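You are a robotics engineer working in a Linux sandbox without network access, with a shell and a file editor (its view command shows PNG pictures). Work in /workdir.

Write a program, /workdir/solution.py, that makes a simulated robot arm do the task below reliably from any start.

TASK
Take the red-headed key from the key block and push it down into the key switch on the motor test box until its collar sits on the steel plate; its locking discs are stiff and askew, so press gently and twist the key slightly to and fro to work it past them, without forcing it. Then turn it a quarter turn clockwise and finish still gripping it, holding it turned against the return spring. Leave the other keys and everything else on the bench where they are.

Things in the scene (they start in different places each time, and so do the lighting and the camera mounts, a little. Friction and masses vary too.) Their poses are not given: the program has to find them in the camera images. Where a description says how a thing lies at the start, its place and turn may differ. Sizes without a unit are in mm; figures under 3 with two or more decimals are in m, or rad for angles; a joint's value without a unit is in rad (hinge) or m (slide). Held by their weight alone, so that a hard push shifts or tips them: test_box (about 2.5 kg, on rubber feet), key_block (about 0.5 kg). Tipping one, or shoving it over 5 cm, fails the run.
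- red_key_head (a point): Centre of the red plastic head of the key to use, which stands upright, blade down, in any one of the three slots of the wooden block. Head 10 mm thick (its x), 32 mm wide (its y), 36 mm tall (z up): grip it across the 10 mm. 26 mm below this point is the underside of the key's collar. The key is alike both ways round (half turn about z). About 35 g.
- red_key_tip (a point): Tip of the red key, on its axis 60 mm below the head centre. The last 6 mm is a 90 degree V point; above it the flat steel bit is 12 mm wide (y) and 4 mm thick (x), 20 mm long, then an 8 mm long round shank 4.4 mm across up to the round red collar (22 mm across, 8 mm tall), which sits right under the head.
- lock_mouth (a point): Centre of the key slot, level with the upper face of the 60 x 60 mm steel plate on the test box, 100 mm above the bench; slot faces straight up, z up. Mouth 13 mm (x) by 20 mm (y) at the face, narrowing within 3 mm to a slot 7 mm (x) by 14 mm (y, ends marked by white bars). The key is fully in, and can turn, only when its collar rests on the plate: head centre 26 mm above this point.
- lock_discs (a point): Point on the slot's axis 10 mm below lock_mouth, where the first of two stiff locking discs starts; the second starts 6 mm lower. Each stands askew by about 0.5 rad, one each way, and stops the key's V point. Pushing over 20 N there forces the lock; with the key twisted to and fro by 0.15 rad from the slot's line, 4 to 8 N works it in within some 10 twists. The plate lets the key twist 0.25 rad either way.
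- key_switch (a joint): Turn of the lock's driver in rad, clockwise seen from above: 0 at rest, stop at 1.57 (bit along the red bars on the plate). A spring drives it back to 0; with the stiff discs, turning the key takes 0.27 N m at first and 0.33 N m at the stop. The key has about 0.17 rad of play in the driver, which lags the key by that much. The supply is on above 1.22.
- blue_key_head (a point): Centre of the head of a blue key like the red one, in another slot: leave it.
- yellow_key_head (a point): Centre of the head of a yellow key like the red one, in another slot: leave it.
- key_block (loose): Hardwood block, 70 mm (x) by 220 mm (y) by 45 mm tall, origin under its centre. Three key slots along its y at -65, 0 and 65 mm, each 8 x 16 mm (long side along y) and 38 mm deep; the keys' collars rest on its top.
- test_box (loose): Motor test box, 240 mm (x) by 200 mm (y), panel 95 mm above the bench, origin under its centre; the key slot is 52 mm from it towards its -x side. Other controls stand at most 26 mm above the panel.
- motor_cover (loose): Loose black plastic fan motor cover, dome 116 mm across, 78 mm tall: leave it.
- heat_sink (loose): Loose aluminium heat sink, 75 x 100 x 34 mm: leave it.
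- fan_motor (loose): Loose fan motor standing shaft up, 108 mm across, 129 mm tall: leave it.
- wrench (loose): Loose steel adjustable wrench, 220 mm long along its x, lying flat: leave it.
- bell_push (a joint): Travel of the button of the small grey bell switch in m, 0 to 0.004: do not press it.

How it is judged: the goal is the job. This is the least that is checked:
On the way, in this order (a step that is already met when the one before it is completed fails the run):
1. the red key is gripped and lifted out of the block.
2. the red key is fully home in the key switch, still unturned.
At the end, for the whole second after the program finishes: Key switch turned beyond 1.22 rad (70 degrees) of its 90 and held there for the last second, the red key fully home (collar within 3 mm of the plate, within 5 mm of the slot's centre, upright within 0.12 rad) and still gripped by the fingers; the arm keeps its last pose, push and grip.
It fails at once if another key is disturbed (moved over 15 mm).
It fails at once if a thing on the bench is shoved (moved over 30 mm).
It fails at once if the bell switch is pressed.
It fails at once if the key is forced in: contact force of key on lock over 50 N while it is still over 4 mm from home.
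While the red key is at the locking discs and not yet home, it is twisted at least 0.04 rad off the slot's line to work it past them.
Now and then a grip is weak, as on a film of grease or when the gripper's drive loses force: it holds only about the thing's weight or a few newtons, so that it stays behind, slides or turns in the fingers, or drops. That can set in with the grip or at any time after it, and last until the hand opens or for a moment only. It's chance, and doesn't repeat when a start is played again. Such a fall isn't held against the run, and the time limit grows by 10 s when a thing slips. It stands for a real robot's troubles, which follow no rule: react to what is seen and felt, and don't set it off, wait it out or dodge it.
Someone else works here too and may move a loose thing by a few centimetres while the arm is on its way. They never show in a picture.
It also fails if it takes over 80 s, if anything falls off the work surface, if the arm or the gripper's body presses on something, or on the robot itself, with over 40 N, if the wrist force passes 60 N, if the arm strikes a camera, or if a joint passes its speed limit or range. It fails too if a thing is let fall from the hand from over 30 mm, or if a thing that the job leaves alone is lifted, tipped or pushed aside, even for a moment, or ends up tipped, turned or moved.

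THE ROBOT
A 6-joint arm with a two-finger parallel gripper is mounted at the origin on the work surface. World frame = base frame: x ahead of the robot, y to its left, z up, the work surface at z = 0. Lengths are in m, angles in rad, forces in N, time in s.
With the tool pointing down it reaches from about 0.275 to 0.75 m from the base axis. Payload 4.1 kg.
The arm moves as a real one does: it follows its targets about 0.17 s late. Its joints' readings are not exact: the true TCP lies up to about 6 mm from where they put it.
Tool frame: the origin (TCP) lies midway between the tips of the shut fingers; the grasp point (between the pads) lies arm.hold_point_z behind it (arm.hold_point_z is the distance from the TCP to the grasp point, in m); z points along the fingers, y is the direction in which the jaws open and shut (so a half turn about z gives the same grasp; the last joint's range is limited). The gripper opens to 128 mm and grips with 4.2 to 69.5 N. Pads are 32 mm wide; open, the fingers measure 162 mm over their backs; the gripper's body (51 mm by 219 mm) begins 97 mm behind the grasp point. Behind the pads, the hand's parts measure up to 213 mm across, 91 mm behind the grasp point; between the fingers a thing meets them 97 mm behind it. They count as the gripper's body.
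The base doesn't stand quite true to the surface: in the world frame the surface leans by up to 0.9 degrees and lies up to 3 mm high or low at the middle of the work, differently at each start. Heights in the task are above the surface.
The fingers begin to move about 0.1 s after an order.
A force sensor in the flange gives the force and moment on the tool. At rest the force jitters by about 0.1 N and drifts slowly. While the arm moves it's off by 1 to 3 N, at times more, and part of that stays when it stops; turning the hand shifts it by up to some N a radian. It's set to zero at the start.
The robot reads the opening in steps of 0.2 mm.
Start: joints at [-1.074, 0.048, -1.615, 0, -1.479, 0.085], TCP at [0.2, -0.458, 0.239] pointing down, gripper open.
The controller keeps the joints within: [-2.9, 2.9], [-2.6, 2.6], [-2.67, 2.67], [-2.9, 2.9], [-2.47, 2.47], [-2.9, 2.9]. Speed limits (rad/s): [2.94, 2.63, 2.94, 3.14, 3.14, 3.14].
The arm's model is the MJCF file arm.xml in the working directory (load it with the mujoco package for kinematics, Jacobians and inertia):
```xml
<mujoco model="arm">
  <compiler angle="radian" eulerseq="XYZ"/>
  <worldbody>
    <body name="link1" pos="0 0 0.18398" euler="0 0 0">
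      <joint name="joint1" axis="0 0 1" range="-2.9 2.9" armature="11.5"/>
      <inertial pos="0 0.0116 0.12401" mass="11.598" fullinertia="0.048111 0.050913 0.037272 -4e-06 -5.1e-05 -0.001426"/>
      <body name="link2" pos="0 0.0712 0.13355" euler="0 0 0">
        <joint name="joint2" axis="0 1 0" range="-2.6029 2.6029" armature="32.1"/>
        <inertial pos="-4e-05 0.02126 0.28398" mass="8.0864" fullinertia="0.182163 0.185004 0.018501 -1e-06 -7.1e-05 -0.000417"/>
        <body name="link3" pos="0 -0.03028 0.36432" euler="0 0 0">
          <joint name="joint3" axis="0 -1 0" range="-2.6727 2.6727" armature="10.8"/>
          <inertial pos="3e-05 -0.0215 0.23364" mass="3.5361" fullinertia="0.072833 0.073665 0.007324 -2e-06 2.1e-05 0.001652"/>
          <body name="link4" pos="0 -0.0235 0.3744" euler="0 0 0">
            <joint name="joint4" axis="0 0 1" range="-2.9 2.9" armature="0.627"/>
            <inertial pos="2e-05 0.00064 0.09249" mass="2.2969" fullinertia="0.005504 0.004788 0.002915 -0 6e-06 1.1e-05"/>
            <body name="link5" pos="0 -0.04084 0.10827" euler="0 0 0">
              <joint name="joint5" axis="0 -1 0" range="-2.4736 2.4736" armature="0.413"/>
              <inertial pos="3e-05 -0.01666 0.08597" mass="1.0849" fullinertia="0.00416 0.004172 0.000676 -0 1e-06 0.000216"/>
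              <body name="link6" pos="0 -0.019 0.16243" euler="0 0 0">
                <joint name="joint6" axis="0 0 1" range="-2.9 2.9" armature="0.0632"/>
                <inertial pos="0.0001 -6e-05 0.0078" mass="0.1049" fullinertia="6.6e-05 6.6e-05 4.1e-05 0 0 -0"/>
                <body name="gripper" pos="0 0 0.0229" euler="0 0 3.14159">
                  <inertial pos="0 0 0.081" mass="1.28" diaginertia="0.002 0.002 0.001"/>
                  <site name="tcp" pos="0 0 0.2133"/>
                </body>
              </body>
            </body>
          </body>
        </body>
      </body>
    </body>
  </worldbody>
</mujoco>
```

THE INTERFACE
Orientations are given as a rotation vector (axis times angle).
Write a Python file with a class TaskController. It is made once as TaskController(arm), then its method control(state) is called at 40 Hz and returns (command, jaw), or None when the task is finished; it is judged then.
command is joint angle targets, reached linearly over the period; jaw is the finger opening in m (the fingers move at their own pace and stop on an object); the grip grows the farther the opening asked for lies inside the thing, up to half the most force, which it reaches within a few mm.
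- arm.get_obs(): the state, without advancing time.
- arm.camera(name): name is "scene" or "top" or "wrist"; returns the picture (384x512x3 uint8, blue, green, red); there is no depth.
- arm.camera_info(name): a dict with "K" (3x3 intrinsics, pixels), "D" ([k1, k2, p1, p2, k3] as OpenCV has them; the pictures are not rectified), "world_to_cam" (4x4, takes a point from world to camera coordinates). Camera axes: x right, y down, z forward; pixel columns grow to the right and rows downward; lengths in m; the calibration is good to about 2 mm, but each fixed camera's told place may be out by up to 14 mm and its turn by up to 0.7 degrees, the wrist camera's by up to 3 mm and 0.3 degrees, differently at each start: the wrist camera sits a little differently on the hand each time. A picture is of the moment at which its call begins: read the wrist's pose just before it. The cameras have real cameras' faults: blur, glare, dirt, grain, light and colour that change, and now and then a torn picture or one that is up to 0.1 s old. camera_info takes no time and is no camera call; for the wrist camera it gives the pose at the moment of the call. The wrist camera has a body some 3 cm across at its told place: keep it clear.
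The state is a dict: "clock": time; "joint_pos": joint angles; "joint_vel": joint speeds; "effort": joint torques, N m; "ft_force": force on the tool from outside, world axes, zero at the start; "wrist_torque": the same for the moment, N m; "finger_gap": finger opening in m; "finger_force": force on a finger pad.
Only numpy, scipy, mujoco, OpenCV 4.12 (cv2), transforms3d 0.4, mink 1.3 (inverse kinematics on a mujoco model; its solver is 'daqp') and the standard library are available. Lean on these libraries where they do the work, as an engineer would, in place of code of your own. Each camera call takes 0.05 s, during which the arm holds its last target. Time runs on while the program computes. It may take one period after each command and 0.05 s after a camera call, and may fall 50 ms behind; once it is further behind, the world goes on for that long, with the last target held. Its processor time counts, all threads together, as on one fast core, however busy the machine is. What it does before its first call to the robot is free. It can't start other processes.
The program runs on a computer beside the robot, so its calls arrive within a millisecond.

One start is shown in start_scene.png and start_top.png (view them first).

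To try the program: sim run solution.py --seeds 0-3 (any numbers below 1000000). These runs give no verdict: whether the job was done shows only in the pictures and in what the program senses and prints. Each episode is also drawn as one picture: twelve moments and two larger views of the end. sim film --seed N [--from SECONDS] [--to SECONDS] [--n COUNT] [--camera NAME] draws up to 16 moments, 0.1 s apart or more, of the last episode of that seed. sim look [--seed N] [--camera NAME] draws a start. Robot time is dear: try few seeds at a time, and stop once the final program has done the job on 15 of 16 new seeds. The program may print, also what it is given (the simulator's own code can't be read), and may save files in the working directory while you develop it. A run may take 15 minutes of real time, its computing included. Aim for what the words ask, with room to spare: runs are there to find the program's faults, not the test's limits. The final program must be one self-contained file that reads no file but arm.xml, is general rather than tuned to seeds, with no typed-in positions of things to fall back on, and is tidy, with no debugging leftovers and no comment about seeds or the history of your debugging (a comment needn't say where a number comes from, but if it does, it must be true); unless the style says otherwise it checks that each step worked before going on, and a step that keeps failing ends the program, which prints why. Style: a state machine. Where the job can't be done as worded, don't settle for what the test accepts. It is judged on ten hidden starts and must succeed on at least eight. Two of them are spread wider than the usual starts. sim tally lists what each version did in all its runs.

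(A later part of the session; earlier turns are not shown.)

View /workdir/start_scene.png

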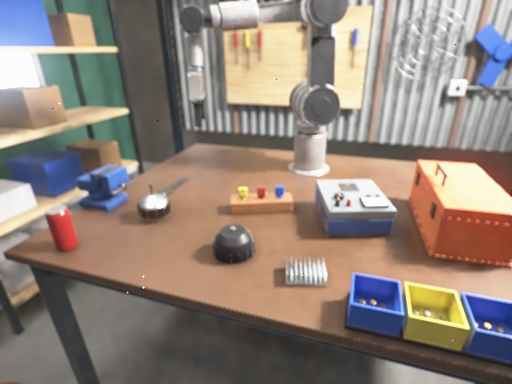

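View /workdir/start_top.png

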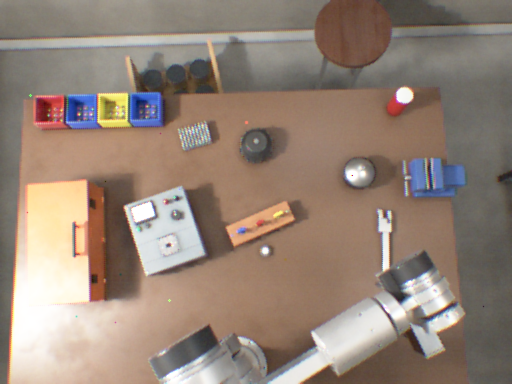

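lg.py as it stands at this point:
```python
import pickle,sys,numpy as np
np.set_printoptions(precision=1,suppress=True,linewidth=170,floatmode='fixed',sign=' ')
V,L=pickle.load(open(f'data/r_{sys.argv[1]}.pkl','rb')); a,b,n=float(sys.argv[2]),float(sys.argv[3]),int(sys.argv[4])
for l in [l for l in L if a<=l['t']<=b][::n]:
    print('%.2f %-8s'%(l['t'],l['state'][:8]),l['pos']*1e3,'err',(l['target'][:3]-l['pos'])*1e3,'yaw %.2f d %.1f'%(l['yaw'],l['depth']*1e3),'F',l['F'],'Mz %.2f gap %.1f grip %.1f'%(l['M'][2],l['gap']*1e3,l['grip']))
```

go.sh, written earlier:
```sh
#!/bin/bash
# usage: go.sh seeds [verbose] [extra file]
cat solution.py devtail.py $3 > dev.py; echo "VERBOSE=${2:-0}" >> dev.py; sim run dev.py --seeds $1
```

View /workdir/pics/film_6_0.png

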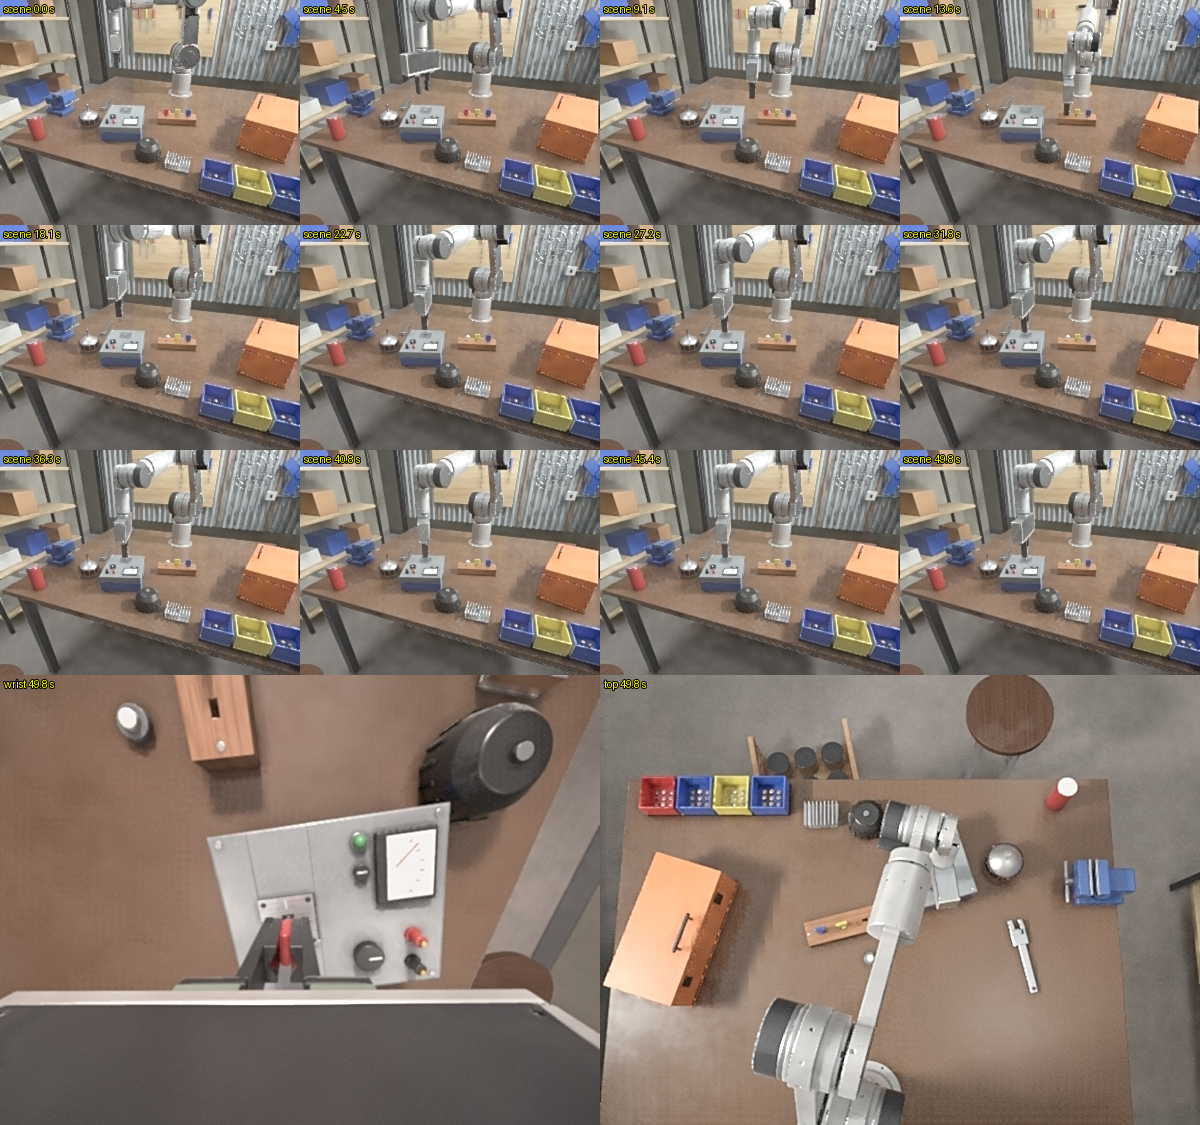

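```bash
cd /workdir; cat > x1.py <<'E'

class TaskController(TaskController):
    def enter(s):
        r=s.robot; t0=r.target.copy()
        yield from r.move(t0+[.013,.005,0,0]); yield from r.settle(); r.tare()
        while r.force[2]<2: r.target[2]-=.004*DT; yield
        print('plate touch depth',s.depth)
        r.target[2]=r.position[2]
        yield from r.rise_to(t0[2]); yield from r.move(t0); yield from r.settle()
        return (yield from super().enter())
    def work_in(s):
        r=s.robot
        for amp,per,F,n in((.17,1.6,7,7),(.21,1.6,7,5),(.21,1.6,9,6)):
            N=int(per*40); rec=[]
            for k in range(n*N):
                r.target[3]=s.slot_yaw+amp*np.sin(2*np.pi*k/N); r.press(F,.004); rec.append((s.depth*1e3,r.force[2],r.torque[2])); yield
                if k%N==N-1:
                    print('%.1f'%r.clock,amp,F,np.min(rec,0).round(2),np.max(rec,0).round(2)); rec=[]
                    if s.depth>.03: break
            if s.depth>.03: break
            r.target[2]=r.position[2]+.0015; yield from r.wait(1.0); print('zero',r.force,r.torque); r.tare()
        for _ in r.wait(3): r.press(6,.004); yield
        r.look('wrist')
        return State.TURN if s.depth>.03 else State.FAILED
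E
./go.sh 0 1 x1.py
```

```text
seed 0: ran (54.22 s, 1.09 s of it while the program computed)
  peaks (forces smoothed over 0.04 s; joint_speed as a share of its limit): {'wrist_N': 12.42, 'joint_speed': 0.69}
  printed:
    id 20280
    0.0 FIND mouth None head None depth 0.0 shift [0. 0.]
    0.1 SURVEY mouth [ 0.6152 -0.2048  0.1   ] head [0.5058 0.0087 0.071 ] depth -96.3 shift [0. 0.]
    5.6 AIM_AT_KEY mouth [ 0.6067 -0.198   0.1005] head [0.5058 0.0087 0.071 ] depth -47.5 shift [-0.      0.0012]
    10.8 GRASP mouth [ 0.6067 -0.198   0.1005] head [0.4947 0.0079 0.0728] depth 26.6 shift [-0.      0.0012]
    15.9 LIFT mouth [ 0.6067 -0.198   0.1005] head [0.4947 0.0079 0.0728] depth 89.7 shift [-0.      0.0012]
    17.3 AIM_AT_LOCK mouth [ 0.6067 -0.198   0.1005] head [0.4947 0.0079 0.0728] depth -64.9 shift [-0.      0.0012]
    21.1 ENTER mouth [ 0.6057 -0.1982  0.1005] head [0.4947 0.0079 0.0728] depth -6.8 shift [-0.      0.0012]
    plate touch depth 0.0031794190761060825
    28.1 WORK_IN mouth [ 0.6057 -0.1982  0.1005] head [0.4947 0.0079 0.0728] depth 8.1 shift [-0.      0.0012]
    29.7 0.17 7 [ 8.11  0.2  -0.02] [14.62  1.1   0.01]
    31.3 0.17 7 [14.69  0.37 -0.01] [17.92  6.84  0.03]
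    32.9 0.17 7 [17.9   2.02  0.02] [19.   13.47  0.07]
    34.5 0.17 7 [18.71  1.66  0.01] [18.94 11.31  0.06]
    36.1 0.17 7 [18.69  1.14  0.02] [19.19  9.18  0.07]
    37.7 0.17 7 [19.14  0.54  0.01] [22.37  6.58  0.07]
    39.3 0.17 7 [22.4   1.52 -0.01] [24.26  4.1   0.06]
    zero [1.3366 0.1813 0.5571] [-0.0062 -0.4294  0.0043]
    41.9 0.21 7 [22.83 -0.06 -0.02] [25.25  6.12  0.05]
    43.5 0.21 7 [25.29 -0.2  -0.06] [26.93  7.76  0.07]
    45.1 0.21 7 [26.98 -0.02 -0.06] [31.04  3.1   0.07]
    48.1 TURN mouth [ 0.6057 -0.1982  0.1005] head [0.4947 0.0079 0.0728] depth 36.5 shift [-0.      0.0012]
    51.8 HOLD mouth [ 0.6057 -0.1982  0.1005] head [0.4947 0.0079 0.0728] depth 36.5 shift [-0.      0.0012]
    52.8 DONE mouth [ 0.6057 -0.1982  0.1005] head [0.4947 0.0079 0.0728] depth 36.5 shift [-0.      0.0012]
    END DONE work 27.1s maxFz 13.5 maxFxy 3.4 | turn Fxy 4.1 Mz 0.36 | end depth 36.5 turned 1.70 Mz 0.34 gap 10.0 grip 66 F [ 2.2 -0.6  3.8] off [1.2 0.3]
seed 0 drawn, picture: /workdir/pics/film_7_0.png
1 run
```

```bash
cd /workdir; python3 lg.py 20280 31.3 38.5 5 | cut -c1-6,38-; echo; python3 lg.py 20280 41 53 6 | cut -c1-; python3 -c "
import cv2,numpy as np,pickle
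V,L=pickle.load(open('data/r_20280.pkl','rb'))
ims=[v['img'][175:295,225:325] for v in V[-6:]]
cv2.imwrite('m.png',cv2.resize(np.vstack([np.hstack(ims[:3]),np.hstack(ims[3:])]),None,fx=5,fy=5,interpolation=cv2.INTER_CUBIC))"
```

View /workdir/m.png

```text
31.32  err [-0.3 -0.0 -0.5] yaw 1.76 d 17.9 F [ 1.7  1.8  6.1] Mz 0.02 gap 10.0 grip 66.5
31.44  err [-0.3 -0.1 -0.4] yaw 1.83 d 18.0 F [ 1.2  1.5  5.6] Mz 0.02 gap 10.0 grip 66.5
31.57  err [-0.2 -0.1 -0.3] yaw 1.90 d 18.3 F [ 1.5  1.7  5.0] Mz 0.03 gap 10.0 grip 66.5
31.69  err [-0.1 -0.1 -0.2] yaw 1.97 d 18.5 F [ 1.6  2.1  3.5] Mz 0.02 gap 10.0 grip 66.4
31.82  err [-0.0 -0.1 -0.2] yaw 2.01 d 18.6 F [ 1.8  2.0  3.0] Mz 0.02 gap 10.0 grip 66.4
31.94  err [ 0.1 -0.1 -0.1] yaw 2.02 d 18.8 F [ 1.8  1.8  2.2] Mz 0.03 gap 10.0 grip 66.4
32.07  err [ 0.0 -0.1 -0.2] yaw 1.99 d 18.9 F [ 1.8  1.8  3.3] Mz 0.03 gap 10.0 grip 66.4
32.19  err [-0.0 -0.1 -0.3] yaw 1.93 d 19.0 F [ 1.2  1.5  4.4] Mz 0.04 gap 10.0 grip 66.4
32.32  err [-0.1 -0.0 -0.3] yaw 1.86 d 19.0 F [ 1.5  0.9  4.6] Mz 0.05 gap 10.0 grip 66.5
32.44  err [-0.1  0.0 -0.4] yaw 1.78 d 18.9 F [  0.5   1.2  11.5] Mz 0.05 gap 10.0 grip 66.7
32.57  err [-0.2  0.0 -0.2] yaw 1.73 d 18.9 F [  0.8   0.6  12.6] Mz 0.06 gap 10.0 grip 66.7
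32.69  err [-0.2 -0.0  0.0] yaw 1.71 d 18.9 F [  0.1   0.6  13.4] Mz 0.07 gap 10.0 grip 66.7
32.82  err [-0.2  0.0  0.2] yaw 1.72 d 18.9 F [-0.3  0.9 12.7] Mz 0.05 gap 10.0 grip 66.7
32.94  err [-0.2 -0.0  0.4] yaw 1.77 d 18.8 F [-0.1  0.9 10.9] Mz 0.03 gap 10.0 grip 66.6
33.07  err [-0.2  0.0  0.5] yaw 1.84 d 18.8 F [ 0.4  0.6  8.8] Mz 0.03 gap 10.0 grip 66.6
33.19  err [-0.1 -0.0  0.5] yaw 1.92 d 18.8 F [ 1.5  1.2  6.6] Mz 0.02 gap 10.0 grip 66.5
33.32  err [-0.0 -0.1  0.4] yaw 1.98 d 18.9 F [ 1.4  1.3  2.5] Mz 0.02 gap 10.0 grip 66.4
33.44  err [ 0.0 -0.0  0.2] yaw 2.02 d 18.9 F [ 0.8  1.5  2.2] Mz 0.02 gap 10.0 grip 66.4
33.57  err [ 0.0 -0.1  0.1] yaw 2.02 d 18.9 F [ 0.8  1.0  1.7] Mz 0.02 gap 10.0 grip 66.4
33.69  err [ 0.0 -0.1 -0.1] yaw 1.98 d 18.9 F [ 1.2  0.7  2.1] Mz 0.03 gap 10.0 grip 66.4
33.82  err [ 0.1 -0.1 -0.3] yaw 1.92 d 18.9 F [ 1.5  0.5  2.9] Mz 0.05 gap 10.0 grip 66.4
33.94  err [ 0.1 -0.1 -0.4] yaw 1.84 d 18.9 F [ 0.0  0.9  8.1] Mz 0.04 gap 10.0 grip 66.6
34.07  err [ 0.0 -0.1 -0.4] yaw 1.77 d 18.8 F [ 0.7  0.8  9.4] Mz 0.05 gap 10.0 grip 66.6
34.19  err [-0.0 -0.0 -0.3] yaw 1.72 d 18.8 F [ 0.7  0.4  9.9] Mz 0.05 gap 10.0 grip 66.6
34.32  err [-0.1 -0.0 -0.3] yaw 1.71 d 18.7 F [ 0.6  0.6  9.6] Mz 0.06 gap 10.0 grip 66.6
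34.44  err [-0.1 -0.0 -0.2] yaw 1.73 d 18.7 F [ 0.2  0.6  9.3] Mz 0.03 gap 10.0 grip 66.6
34.57  err [-0.1  0.0 -0.1] yaw 1.78 d 18.7 F [ 0.2  1.1  9.1] Mz 0.02 gap 10.0 grip 66.6
34.69  err [-0.1 -0.0 -0.0] yaw 1.86 d 18.7 F [ 0.4  0.8  7.8] Mz 0.03 gap 10.0 grip 66.5
34.82  err [-0.0 -0.0 -0.0] yaw 1.93 d 18.8 F [ 0.6  1.1  5.6] Mz 0.03 gap 10.0 grip 66.5
34.94  err [-0.0 -0.0 -0.1] yaw 1.99 d 18.8 F [ 0.6  1.0  1.8] Mz 0.03 gap 10.0 grip 66.4
35.07  err [-0.0 -0.0 -0.6] yaw 2.02 d 18.8 F [ 0.6  1.0  1.3] Mz 0.02 gap 10.0 grip 66.4
35.19  err [ 0.0 -0.0 -0.6] yaw 2.01 d 19.0 F [ 0.9  0.8  2.4] Mz 0.02 gap 10.0 grip 66.4
35.32  err [-0.0 -0.0 -0.6] yaw 1.97 d 19.1 F [ 0.5  0.7  4.6] Mz 0.03 gap 10.0 grip 66.5
35.44  err [-0.1 -0.0 -0.6] yaw 1.90 d 19.2 F [ 0.6  0.4  5.2] Mz 0.05 gap 10.0 grip 66.5
35.57  err [-0.1  0.0 -0.7] yaw 1.83 d 19.2 F [ 0.6  0.1  6.4] Mz 0.06 gap 10.0 grip 66.5
35.69  err [-0.1  0.1 -0.7] yaw 1.76 d 19.2 F [ 1.0  0.4  6.8] Mz 0.06 gap 10.0 grip 66.5
35.82  err [-0.2  0.1 -0.7] yaw 1.72 d 19.1 F [ 0.5  0.4  6.7] Mz 0.05 gap 10.0 grip 66.5
35.94  err [-0.2  0.1 -0.7] yaw 1.71 d 19.2 F [ 0.2  0.3  7.0] Mz 0.05 gap 10.0 grip 66.5
36.07  err [-0.2  0.1 -0.7] yaw 1.74 d 19.2 F [ 0.6  0.5  6.9] Mz 0.05 gap 10.0 grip 66.5
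36.19  err [-0.2  0.1 -0.7] yaw 1.80 d 19.2 F [ 0.4  0.7  6.2] Mz 0.02 gap 10.0 grip 66.5
36.32  err [-0.1  0.0 -0.6] yaw 1.87 d 19.3 F [ 0.5  0.7  5.1] Mz 0.02 gap 10.0 grip 66.5
36.44  err [-0.0  0.0 -0.6] yaw 1.95 d 19.4 F [ 0.3  0.8  3.2] Mz 0.01 gap 10.0 grip 66.4
36.57  err [ 0.1 -0.0 -0.5] yaw 2.00 d 19.9 F [ 1.9  1.3  1.1] Mz 0.01 gap 10.0 grip 66.4
36.69  err [ 0.1 -0.0 -0.7] yaw 2.02 d 20.3 F [ 1.4  1.5  0.7] Mz 0.03 gap 10.0 grip 66.4
36.82  err [ 0.1 -0.0 -0.7] yaw 2.01 d 20.8 F [ 1.3  1.2  1.2] Mz 0.03 gap 10.0 grip 66.4
36.94  err [ 0.0 -0.0 -0.6] yaw 1.96 d 21.2 F [ 1.7  1.5  2.1] Mz 0.05 gap 10.0 grip 66.4
37.07  err [ 0.0  0.0 -0.5] yaw 1.89 d 21.4 F [ 1.5  0.8  3.1] Mz 0.07 gap 10.0 grip 66.4
37.19  err [-0.0  0.1 -0.5] yaw 1.81 d 21.5 F [ 1.0  0.7  3.5] Mz 0.07 gap 10.0 grip 66.4
37.32  err [-0.1  0.0 -0.5] yaw 1.75 d 21.7 F [ 1.1  0.5  3.5] Mz 0.06 gap 10.0 grip 66.4
37.44  err [-0.1  0.1 -0.5] yaw 1.71 d 21.8 F [ 1.1  0.4  3.2] Mz 0.05 gap 10.0 grip 66.4
37.57  err [-0.1  0.1 -0.4] yaw 1.71 d 22.0 F [ 1.3  0.2  2.9] Mz 0.06 gap 10.0 grip 66.4
37.69  err [ 0.0  0.1 -0.2] yaw 1.75 d 22.4 F [ 1.2  0.3  2.5] Mz 0.05 gap 10.0 grip 66.4
37.82  err [ 0.1  0.1 -0.1] yaw 1.81 d 22.6 F [ 1.3  0.5  1.6] Mz 0.03 gap 10.0 grip 66.4
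37.94  err [ 0.1  0.1 -0.1] yaw 1.89 d 22.8 F [ 1.2  0.1  2.1] Mz -0.00 gap 10.0 grip 66.4
38.07  err [ 0.1  0.0 -0.2] yaw 1.96 d 23.0 F [ 0.9  0.4  2.2] Mz -0.00 gap 9.7 grip 66.4
38.19  err [ 0.0  0.1 -0.3] yaw 2.01 d 23.1 F [ 1.0 -0.2  2.9] Mz -0.00 gap 9.7 grip 66.4
38.32  err [ 0.0  0.1 -0.3] yaw 2.02 d 23.2 F [ 1.3 -0.0  3.4] Mz -0.00 gap 9.7 grip 66.5
38.44  err [ 0.0  0.1 -0.3] yaw 2.00 d 23.3 F [ 1.0 -0.5  4.1] Mz 0.02 gap 9.7 grip 66.5

41.02 WORK_IN  [ 606.7 -197.6  118.9] err [-0.2  0.1 -1.4] yaw 2.04 d 23.6 F [-2.2 -0.2  5.1] Mz 0.01 gap 9.7 grip 66.5
41.17 WORK_IN  [ 606.7 -197.6  118.6] err [-0.3  0.0 -1.1] yaw 1.96 d 24.0 F [-2.0  0.1  5.3] Mz -0.02 gap 9.7 grip 66.5
41.32 WORK_IN  [ 606.6 -197.6  118.4] err [-0.3  0.1 -1.0] yaw 1.85 d 24.2 F [-1.2 -0.3  3.8] Mz -0.01 gap 9.7 grip 66.5
41.47 WORK_IN  [ 606.6 -197.6  118.1] err [-0.2  0.0 -1.0] yaw 1.75 d 24.4 F [-0.9 -0.8  2.4] Mz 0.01 gap 10.0 grip 66.4
41.62 WORK_IN  [ 606.6 -197.6  118.0] err [-0.2  0.0 -1.0] yaw 1.68 d 24.5 F [-1.2 -0.9  3.4] Mz 0.05 gap 10.0 grip 66.4
41.77 WORK_IN  [ 606.6 -197.6  117.6] err [-0.3  0.0 -0.8] yaw 1.68 d 24.9 F [-1.2 -0.4  3.5] Mz 0.04 gap 10.0 grip 66.5
41.92 WORK_IN  [ 606.6 -197.6  117.2] err [-0.3  0.0 -0.6] yaw 1.74 d 25.3 F [-1.2 -0.6  5.0] Mz 0.00 gap 9.7 grip 66.5
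42.07 WORK_IN  [ 606.6 -197.6  117.2] err [-0.3  0.1 -0.6] yaw 1.84 d 25.3 F [-0.6 -0.1  5.4] Mz -0.05 gap 9.7 grip 66.6
42.22 WORK_IN  [ 606.6 -197.6  117.2] err [-0.3  0.0 -0.6] yaw 1.95 d 25.3 F [-0.9 -0.4  7.3] Mz -0.06 gap 9.7 grip 66.6
42.37 WORK_IN  [ 606.6 -197.6  117.2] err [-0.3  0.0 -0.6] yaw 2.03 d 25.3 F [-1.6 -0.6  7.6] Mz -0.05 gap 9.7 grip 66.6
42.52 WORK_IN  [ 606.6 -197.6  117.2] err [-0.3 -0.0 -0.5] yaw 2.06 d 25.4 F [-1.7 -0.2  7.7] Mz -0.06 gap 9.7 grip 66.6
42.67 WORK_IN  [ 606.5 -197.6  117.1] err [-0.3  0.0 -0.5] yaw 2.02 d 25.4 F [-1.1 -0.6  7.5] Mz -0.02 gap 9.7 grip 66.6
42.82 WORK_IN  [ 606.6 -197.6  117.1] err [-0.3  0.0 -0.4] yaw 1.93 d 25.4 F [-0.6 -0.1  6.3] Mz -0.02 gap 9.7 grip 66.6
42.97 WORK_IN  [ 606.5 -197.5  116.8] err [-0.2 -0.0 -0.3] yaw 1.82 d 25.8 F [-0.4 -0.1  0.4] Mz -0.01 gap 10.0 grip 66.4
43.12 WORK_IN  [ 606.5 -197.6  116.5] err [-0.3  0.0 -0.6] yaw 1.72 d 26.0 F [ 0.4 -0.1  1.4] Mz 0.02 gap 10.0 grip 66.4
43.27 WORK_IN  [ 606.5 -197.5  116.2] err [-0.3 -0.0 -0.6] yaw 1.67 d 26.3 F [-0.1  0.4  2.8] Mz 0.05 gap 10.0 grip 66.4
43.42 WORK_IN  [ 606.4 -197.5  115.8] err [-0.2 -0.1 -0.4] yaw 1.69 d 26.7 F [ 0.4  0.7  1.9] Mz 0.04 gap 10.0 grip 66.4
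43.57 WORK_IN  [ 606.5 -197.6  115.5] err [-0.3  0.0 -0.5] yaw 1.77 d 27.1 F [ 0.9  0.2  1.0] Mz -0.01 gap 10.0 grip 66.4
43.72 WORK_IN  [ 606.5 -197.5  115.1] err [-0.3 -0.0 -0.6] yaw 1.88 d 27.4 F [ 0.6 -0.5  2.3] Mz -0.06 gap 9.7 grip 66.5
43.87 WORK_IN  [ 606.5 -197.5  114.7] err [-0.3 -0.0 -0.4] yaw 1.98 d 27.8 F [ 0.3 -0.3  2.9] Mz -0.06 gap 9.7 grip 66.5
44.02 WORK_IN  [ 606.5 -197.5  114.5] err [-0.2 -0.0 -0.4] yaw 2.05 d 28.0 F [ 0.2 -0.4  3.1] Mz -0.05 gap 9.7 grip 66.5
44.17 WORK_IN  [ 606.4 -197.5  114.3] err [-0.2 -0.1 -0.3] yaw 2.06 d 28.3 F [ 0.7  0.1  2.3] Mz -0.04 gap 9.7 grip 66.4
44.32 WORK_IN  [ 606.4 -197.5  113.9] err [-0.2 -0.1 -0.4] yaw 2.00 d 28.6 F [ 1.0  0.2  1.0] Mz -0.02 gap 10.0 grip 66.4
44.47 WORK_IN  [ 606.2 -197.5  113.4] err [ 0.1 -0.1 -0.5] yaw 1.89 d 29.1 F [ 0.3  0.6  0.0] Mz -0.00 gap 10.0 grip 66.4
44.62 WORK_IN  [ 606.2 -197.4  112.7] err [ 0.0 -0.1 -0.4] yaw 1.78 d 29.8 F [ 1.5  0.8  0.7] Mz 0.02 gap 10.0 grip 66.4
44.77 WORK_IN  [ 606.4 -197.5  112.4] err [-0.1 -0.1 -0.7] yaw 1.70 d 30.2 F [ 1.2  1.0  1.4] Mz 0.06 gap 10.0 grip 66.4
44.92 WORK_IN  [ 606.4 -197.5  112.0] err [-0.2 -0.0 -0.5] yaw 1.67 d 30.5 F [ 0.9  0.9  2.8] Mz 0.05 gap 10.0 grip 66.4
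45.07 WORK_IN  [ 606.4 -197.5  111.6] err [-0.1 -0.1 -0.3] yaw 1.71 d 30.9 F [ 1.5  0.8  1.9] Mz 0.05 gap 10.0 grip 66.4
45.22 WORK_IN  [ 606.2 -197.4  111.1] err [ 0.1 -0.1 -0.4] yaw 1.80 d 31.4 F [ 0.8  0.7  0.6] Mz 0.04 gap 10.0 grip 66.4
45.37 WORK_IN  [ 606.1 -197.4  110.6] err [ 0.2 -0.1 -0.4] yaw 1.83 d 31.9 F [ 0.5  1.0  0.1] Mz 0.02 gap 10.0 grip 66.4
45.52 WORK_IN  [ 606.1 -197.4  110.1] err [ 0.2 -0.1 -0.6] yaw 1.84 d 32.4 F [ 0.1  0.3  0.2] Mz 0.02 gap 10.0 grip 66.4
45.67 WORK_IN  [ 606.2 -197.5  109.6] err [ 0.1 -0.1 -0.7] yaw 1.84 d 32.9 F [-0.4  0.4  0.1] Mz 0.01 gap 10.0 grip 66.4
45.82 WORK_IN  [ 606.2 -197.5  109.1] err [ 0.1 -0.1 -0.7] yaw 1.85 d 33.5 F [-0.6  0.4  0.2] Mz 0.02 gap 10.0 grip 66.4
45.97 WORK_IN  [ 606.2 -197.5  108.5] err [ 0.1 -0.1 -0.7] yaw 1.85 d 34.1 F [-0.6  0.4 -0.0] Mz 0.01 gap 10.0 grip 66.4
46.12 WORK_IN  [ 606.2 -197.5  107.9] err [ 0.1 -0.1 -0.7] yaw 1.85 d 34.7 F [-0.9  0.2  0.1] Mz 0.01 gap 10.0 grip 66.4
46.27 WORK_IN  [ 606.3 -197.5  107.3] err [ 0.0 -0.0 -0.7] yaw 1.85 d 35.2 F [-0.8 -0.0  0.2] Mz 0.01 gap 10.0 grip 66.4
46.42 WORK_IN  [ 606.2 -197.5  106.7] err [ 0.1 -0.1 -0.7] yaw 1.85 d 35.9 F [-1.2  0.2 -0.1] Mz 0.01 gap 10.0 grip 66.4
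46.57 WORK_IN  [ 606.2 -197.5  106.1] err [ 0.1 -0.1 -0.7] yaw 1.85 d 36.5 F [-1.3  0.2  0.0] Mz 0.00 gap 10.0 grip 66.4
46.72 WORK_IN  [ 606.3 -197.5  106.0] err [-0.1 -0.0 -0.8] yaw 1.85 d 36.6 F [-2.6  0.4  6.2] Mz 0.01 gap 9.7 grip 66.5
46.87 WORK_IN  [ 606.4 -197.5  105.9] err [-0.2 -0.0 -0.7] yaw 1.85 d 36.6 F [-3.2  0.7  8.6] Mz -0.00 gap 9.7 grip 66.6
47.02 WORK_IN  [ 606.4 -197.6  105.9] err [-0.4  0.0 -0.5] yaw 1.85 d 36.6 F [-3.3  0.7 10.4] Mz 0.01 gap 9.7 grip 66.7
47.17 WORK_IN  [ 606.3 -197.5  105.9] err [-0.5 -0.0 -0.2] yaw 1.85 d 36.7 F [-2.9  0.5 11.6] Mz -0.00 gap 9.7 grip 66.7
47.32 WORK_IN  [ 606.3 -197.5  105.9] err [-0.5 -0.0 -0.0] yaw 1.85 d 36.6 F [-2.0  0.3  9.3] Mz 0.01 gap 10.0 grip 66.6
47.47 WORK_IN  [ 606.4 -197.5  106.0] err [-0.6 -0.0 -0.0] yaw 1.85 d 36.5 F [-0.8  0.8  7.4] Mz 0.01 gap 10.0 grip 66.6
47.62 WORK_IN  [ 606.3 -197.5  106.0] err [-0.6 -0.0  0.1] yaw 1.85 d 36.6 F [-0.5  0.6  6.5] Mz 0.01 gap 10.0 grip 66.6
47.77 WORK_IN  [ 606.3 -197.5  105.9] err [-0.5 -0.0  0.1] yaw 1.85 d 36.6 F [-0.5  0.7  6.5] Mz 0.01 gap 10.0 grip 66.6
47.92 WORK_IN  [ 606.3 -197.5  106.0] err [-0.6 -0.0  0.1] yaw 1.85 d 36.6 F [-0.3  0.5  6.3] Mz 0.01 gap 10.0 grip 66.6
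48.07 WORK_IN  [ 606.3 -197.5  105.9] err [-0.6 -0.0  0.1] yaw 1.85 d 36.6 F [-0.4  0.5  6.3] Mz 0.00 gap 10.0 grip 66.6
48.37 TURN     [ 606.3 -197.6  105.9] err [-0.5  0.0  0.2] yaw 1.85 d 36.6 F [-0.7  0.4  6.3] Mz -0.01 gap 10.0 grip 66.6
48.52 TURN     [ 606.3 -197.6  106.0] err [-0.5  0.0  0.4] yaw 1.86 d 36.6 F [-0.9  0.5  5.5] Mz -0.01 gap 10.0 grip 66.5
48.67 TURN     [ 606.3 -197.6  106.0] err [-0.6  0.0  0.4] yaw 1.86 d 36.5 F [-0.7  0.2  4.4] Mz 0.00 gap 10.0 grip 66.5
48.82 TURN     [ 606.1 -197.6  106.0] err [-0.4  0.1  0.4] yaw 1.84 d 36.5 F [ 0.5  0.2  1.2] Mz 0.01 gap 10.0 grip 66.4
48.97 TURN     [ 606.1 -197.6  106.0] err [-0.3  0.0  0.0] yaw 1.81 d 36.5 F [ 2.0  0.5 -0.7] Mz 0.02 gap 10.0 grip 66.4
49.12 TURN     [ 606.1 -197.5  106.1] err [-0.3 -0.1 -0.3] yaw 1.77 d 36.5 F [ 3.2  0.4  0.1] Mz 0.04 gap 10.0 grip 66.3
49.27 TURN     [ 606.2 -197.4  106.0] err [-0.2 -0.1 -0.6] yaw 1.70 d 36.5 F [ 3.6  1.4 -0.3] Mz 0.06 gap 10.0 grip 66.3
49.42 TURN     [ 606.3 -197.5  106.1] err [-0.2 -0.0 -0.9] yaw 1.62 d 36.5 F [ 3.6  1.1  0.2] Mz 0.11 gap 10.0 grip 66.3
49.57 TURN     [ 606.4 -197.5  106.0] err [-0.1 -0.0 -1.1] yaw 1.53 d 36.5 F [ 2.9  0.8  1.3] Mz 0.19 gap 10.0 grip 66.3
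49.72 TURN     [ 606.5 -197.5  106.0] err [-0.1 -0.0 -1.0] yaw 1.42 d 36.6 F [ 2.7  0.2  5.7] Mz 0.29 gap 10.0 grip 66.3
49.87 TURN     [ 606.6 -197.6  106.0] err [-0.1  0.1 -0.9] yaw 1.29 d 36.6 F [ 1.5  0.3  5.8] Mz 0.30 gap 10.0 grip 66.3
50.02 TURN     [ 606.7 -197.5  106.0] err [-0.2  0.1 -0.8] yaw 1.16 d 36.5 F [ 1.1  1.9  5.8] Mz 0.31 gap 10.0 grip 66.3
50.17 TURN     [ 606.7 -197.6  106.1] err [-0.2  0.1 -0.8] yaw 1.03 d 36.4 F [ 1.3  1.5  4.8] Mz 0.32 gap 10.0 grip 66.3
50.32 TURN     [ 606.7 -197.6  106.0] err [-0.2  0.1 -0.7] yaw 0.89 d 36.5 F [ 2.1  0.0  3.3] Mz 0.32 gap 10.0 grip 66.2
50.47 TURN     [ 606.8 -197.6  106.1] err [-0.2  0.2 -0.7] yaw 0.76 d 36.5 F [ 1.6 -0.9  3.0] Mz 0.33 gap 10.0 grip 66.2
50.62 TURN     [ 606.9 -197.7  106.1] err [-0.3  0.2 -0.8] yaw 0.64 d 36.4 F [ 0.8 -1.4  3.7] Mz 0.33 gap 10.0 grip 66.2
50.77 TURN     [ 606.9 -197.6  106.1] err [-0.3  0.1 -0.7] yaw 0.52 d 36.5 F [ 1.0 -2.4  3.6] Mz 0.34 gap 10.0 grip 66.2
50.92 TURN     [ 606.9 -197.7  106.1] err [-0.3  0.1 -0.7] yaw 0.42 d 36.5 F [ 0.4 -2.4  3.3] Mz 0.33 gap 10.0 grip 66.2
51.07 TURN     [ 606.9 -197.8  106.1] err [-0.3  0.1 -0.7] yaw 0.34 d 36.4 F [ 1.0 -2.7  3.1] Mz 0.35 gap 10.0 grip 66.2
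51.22 TURN     [ 606.9 -197.8  106.1] err [-0.3  0.1 -0.7] yaw 0.27 d 36.4 F [ 1.4 -2.1  3.2] Mz 0.34 gap 10.0 grip 66.2
51.37 TURN     [ 606.9 -197.9  106.1] err [-0.2  0.1 -0.7] yaw 0.22 d 36.4 F [ 1.7 -1.8  3.2] Mz 0.34 gap 10.0 grip 66.2
51.52 TURN     [ 606.9 -197.9  106.1] err [-0.3  0.0 -0.6] yaw 0.19 d 36.5 F [ 1.4 -1.5  5.5] Mz 0.34 gap 10.0 grip 66.3
51.67 TURN     [ 606.9 -197.9  106.0] err [-0.2  0.0 -0.4] yaw 0.18 d 36.5 F [ 0.8 -1.9  6.7] Mz 0.35 gap 10.0 grip 66.3
51.82 HOLD     [ 606.9 -197.9  106.1] err [-0.3 -0.0 -0.3] yaw 0.17 d 36.5 F [ 1.2 -1.8  5.5] Mz 0.33 gap 10.0 grip 66.3
51.97 HOLD     [ 606.9 -198.0  106.1] err [-0.2 -0.0 -0.2] yaw 0.17 d 36.5 F [ 1.7 -1.4  4.2] Mz 0.35 gap 10.0 grip 66.3
52.12 HOLD     [ 606.9 -197.9  106.1] err [-0.2 -0.1 -0.2] yaw 0.17 d 36.5 F [ 1.7 -1.2  5.2] Mz 0.34 gap 10.0 grip 66.3
52.27 HOLD     [ 606.9 -197.9  106.0] err [-0.1 -0.2 -0.1] yaw 0.17 d 36.5 F [ 1.6 -1.2  4.8] Mz 0.34 gap 10.0 grip 66.3
52.42 HOLD     [ 606.9 -198.0  106.1] err [-0.1 -0.1 -0.0] yaw 0.17 d 36.5 F [ 1.9 -1.2  4.4] Mz 0.34 gap 10.0 grip 66.3
52.57 HOLD     [ 606.9 -197.9  106.1] err [-0.0 -0.1  0.1] yaw 0.17 d 36.5 F [ 2.1 -1.1  4.2] Mz 0.34 gap 10.0 grip 66.3
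52.72 HOLD     [ 606.9 -197.9  106.1] err [ 0.0 -0.1  0.1] yaw 0.17 d 36.5 F [ 2.1 -1.0  3.8] Mz 0.35 gap 10.0 grip 66.3
```

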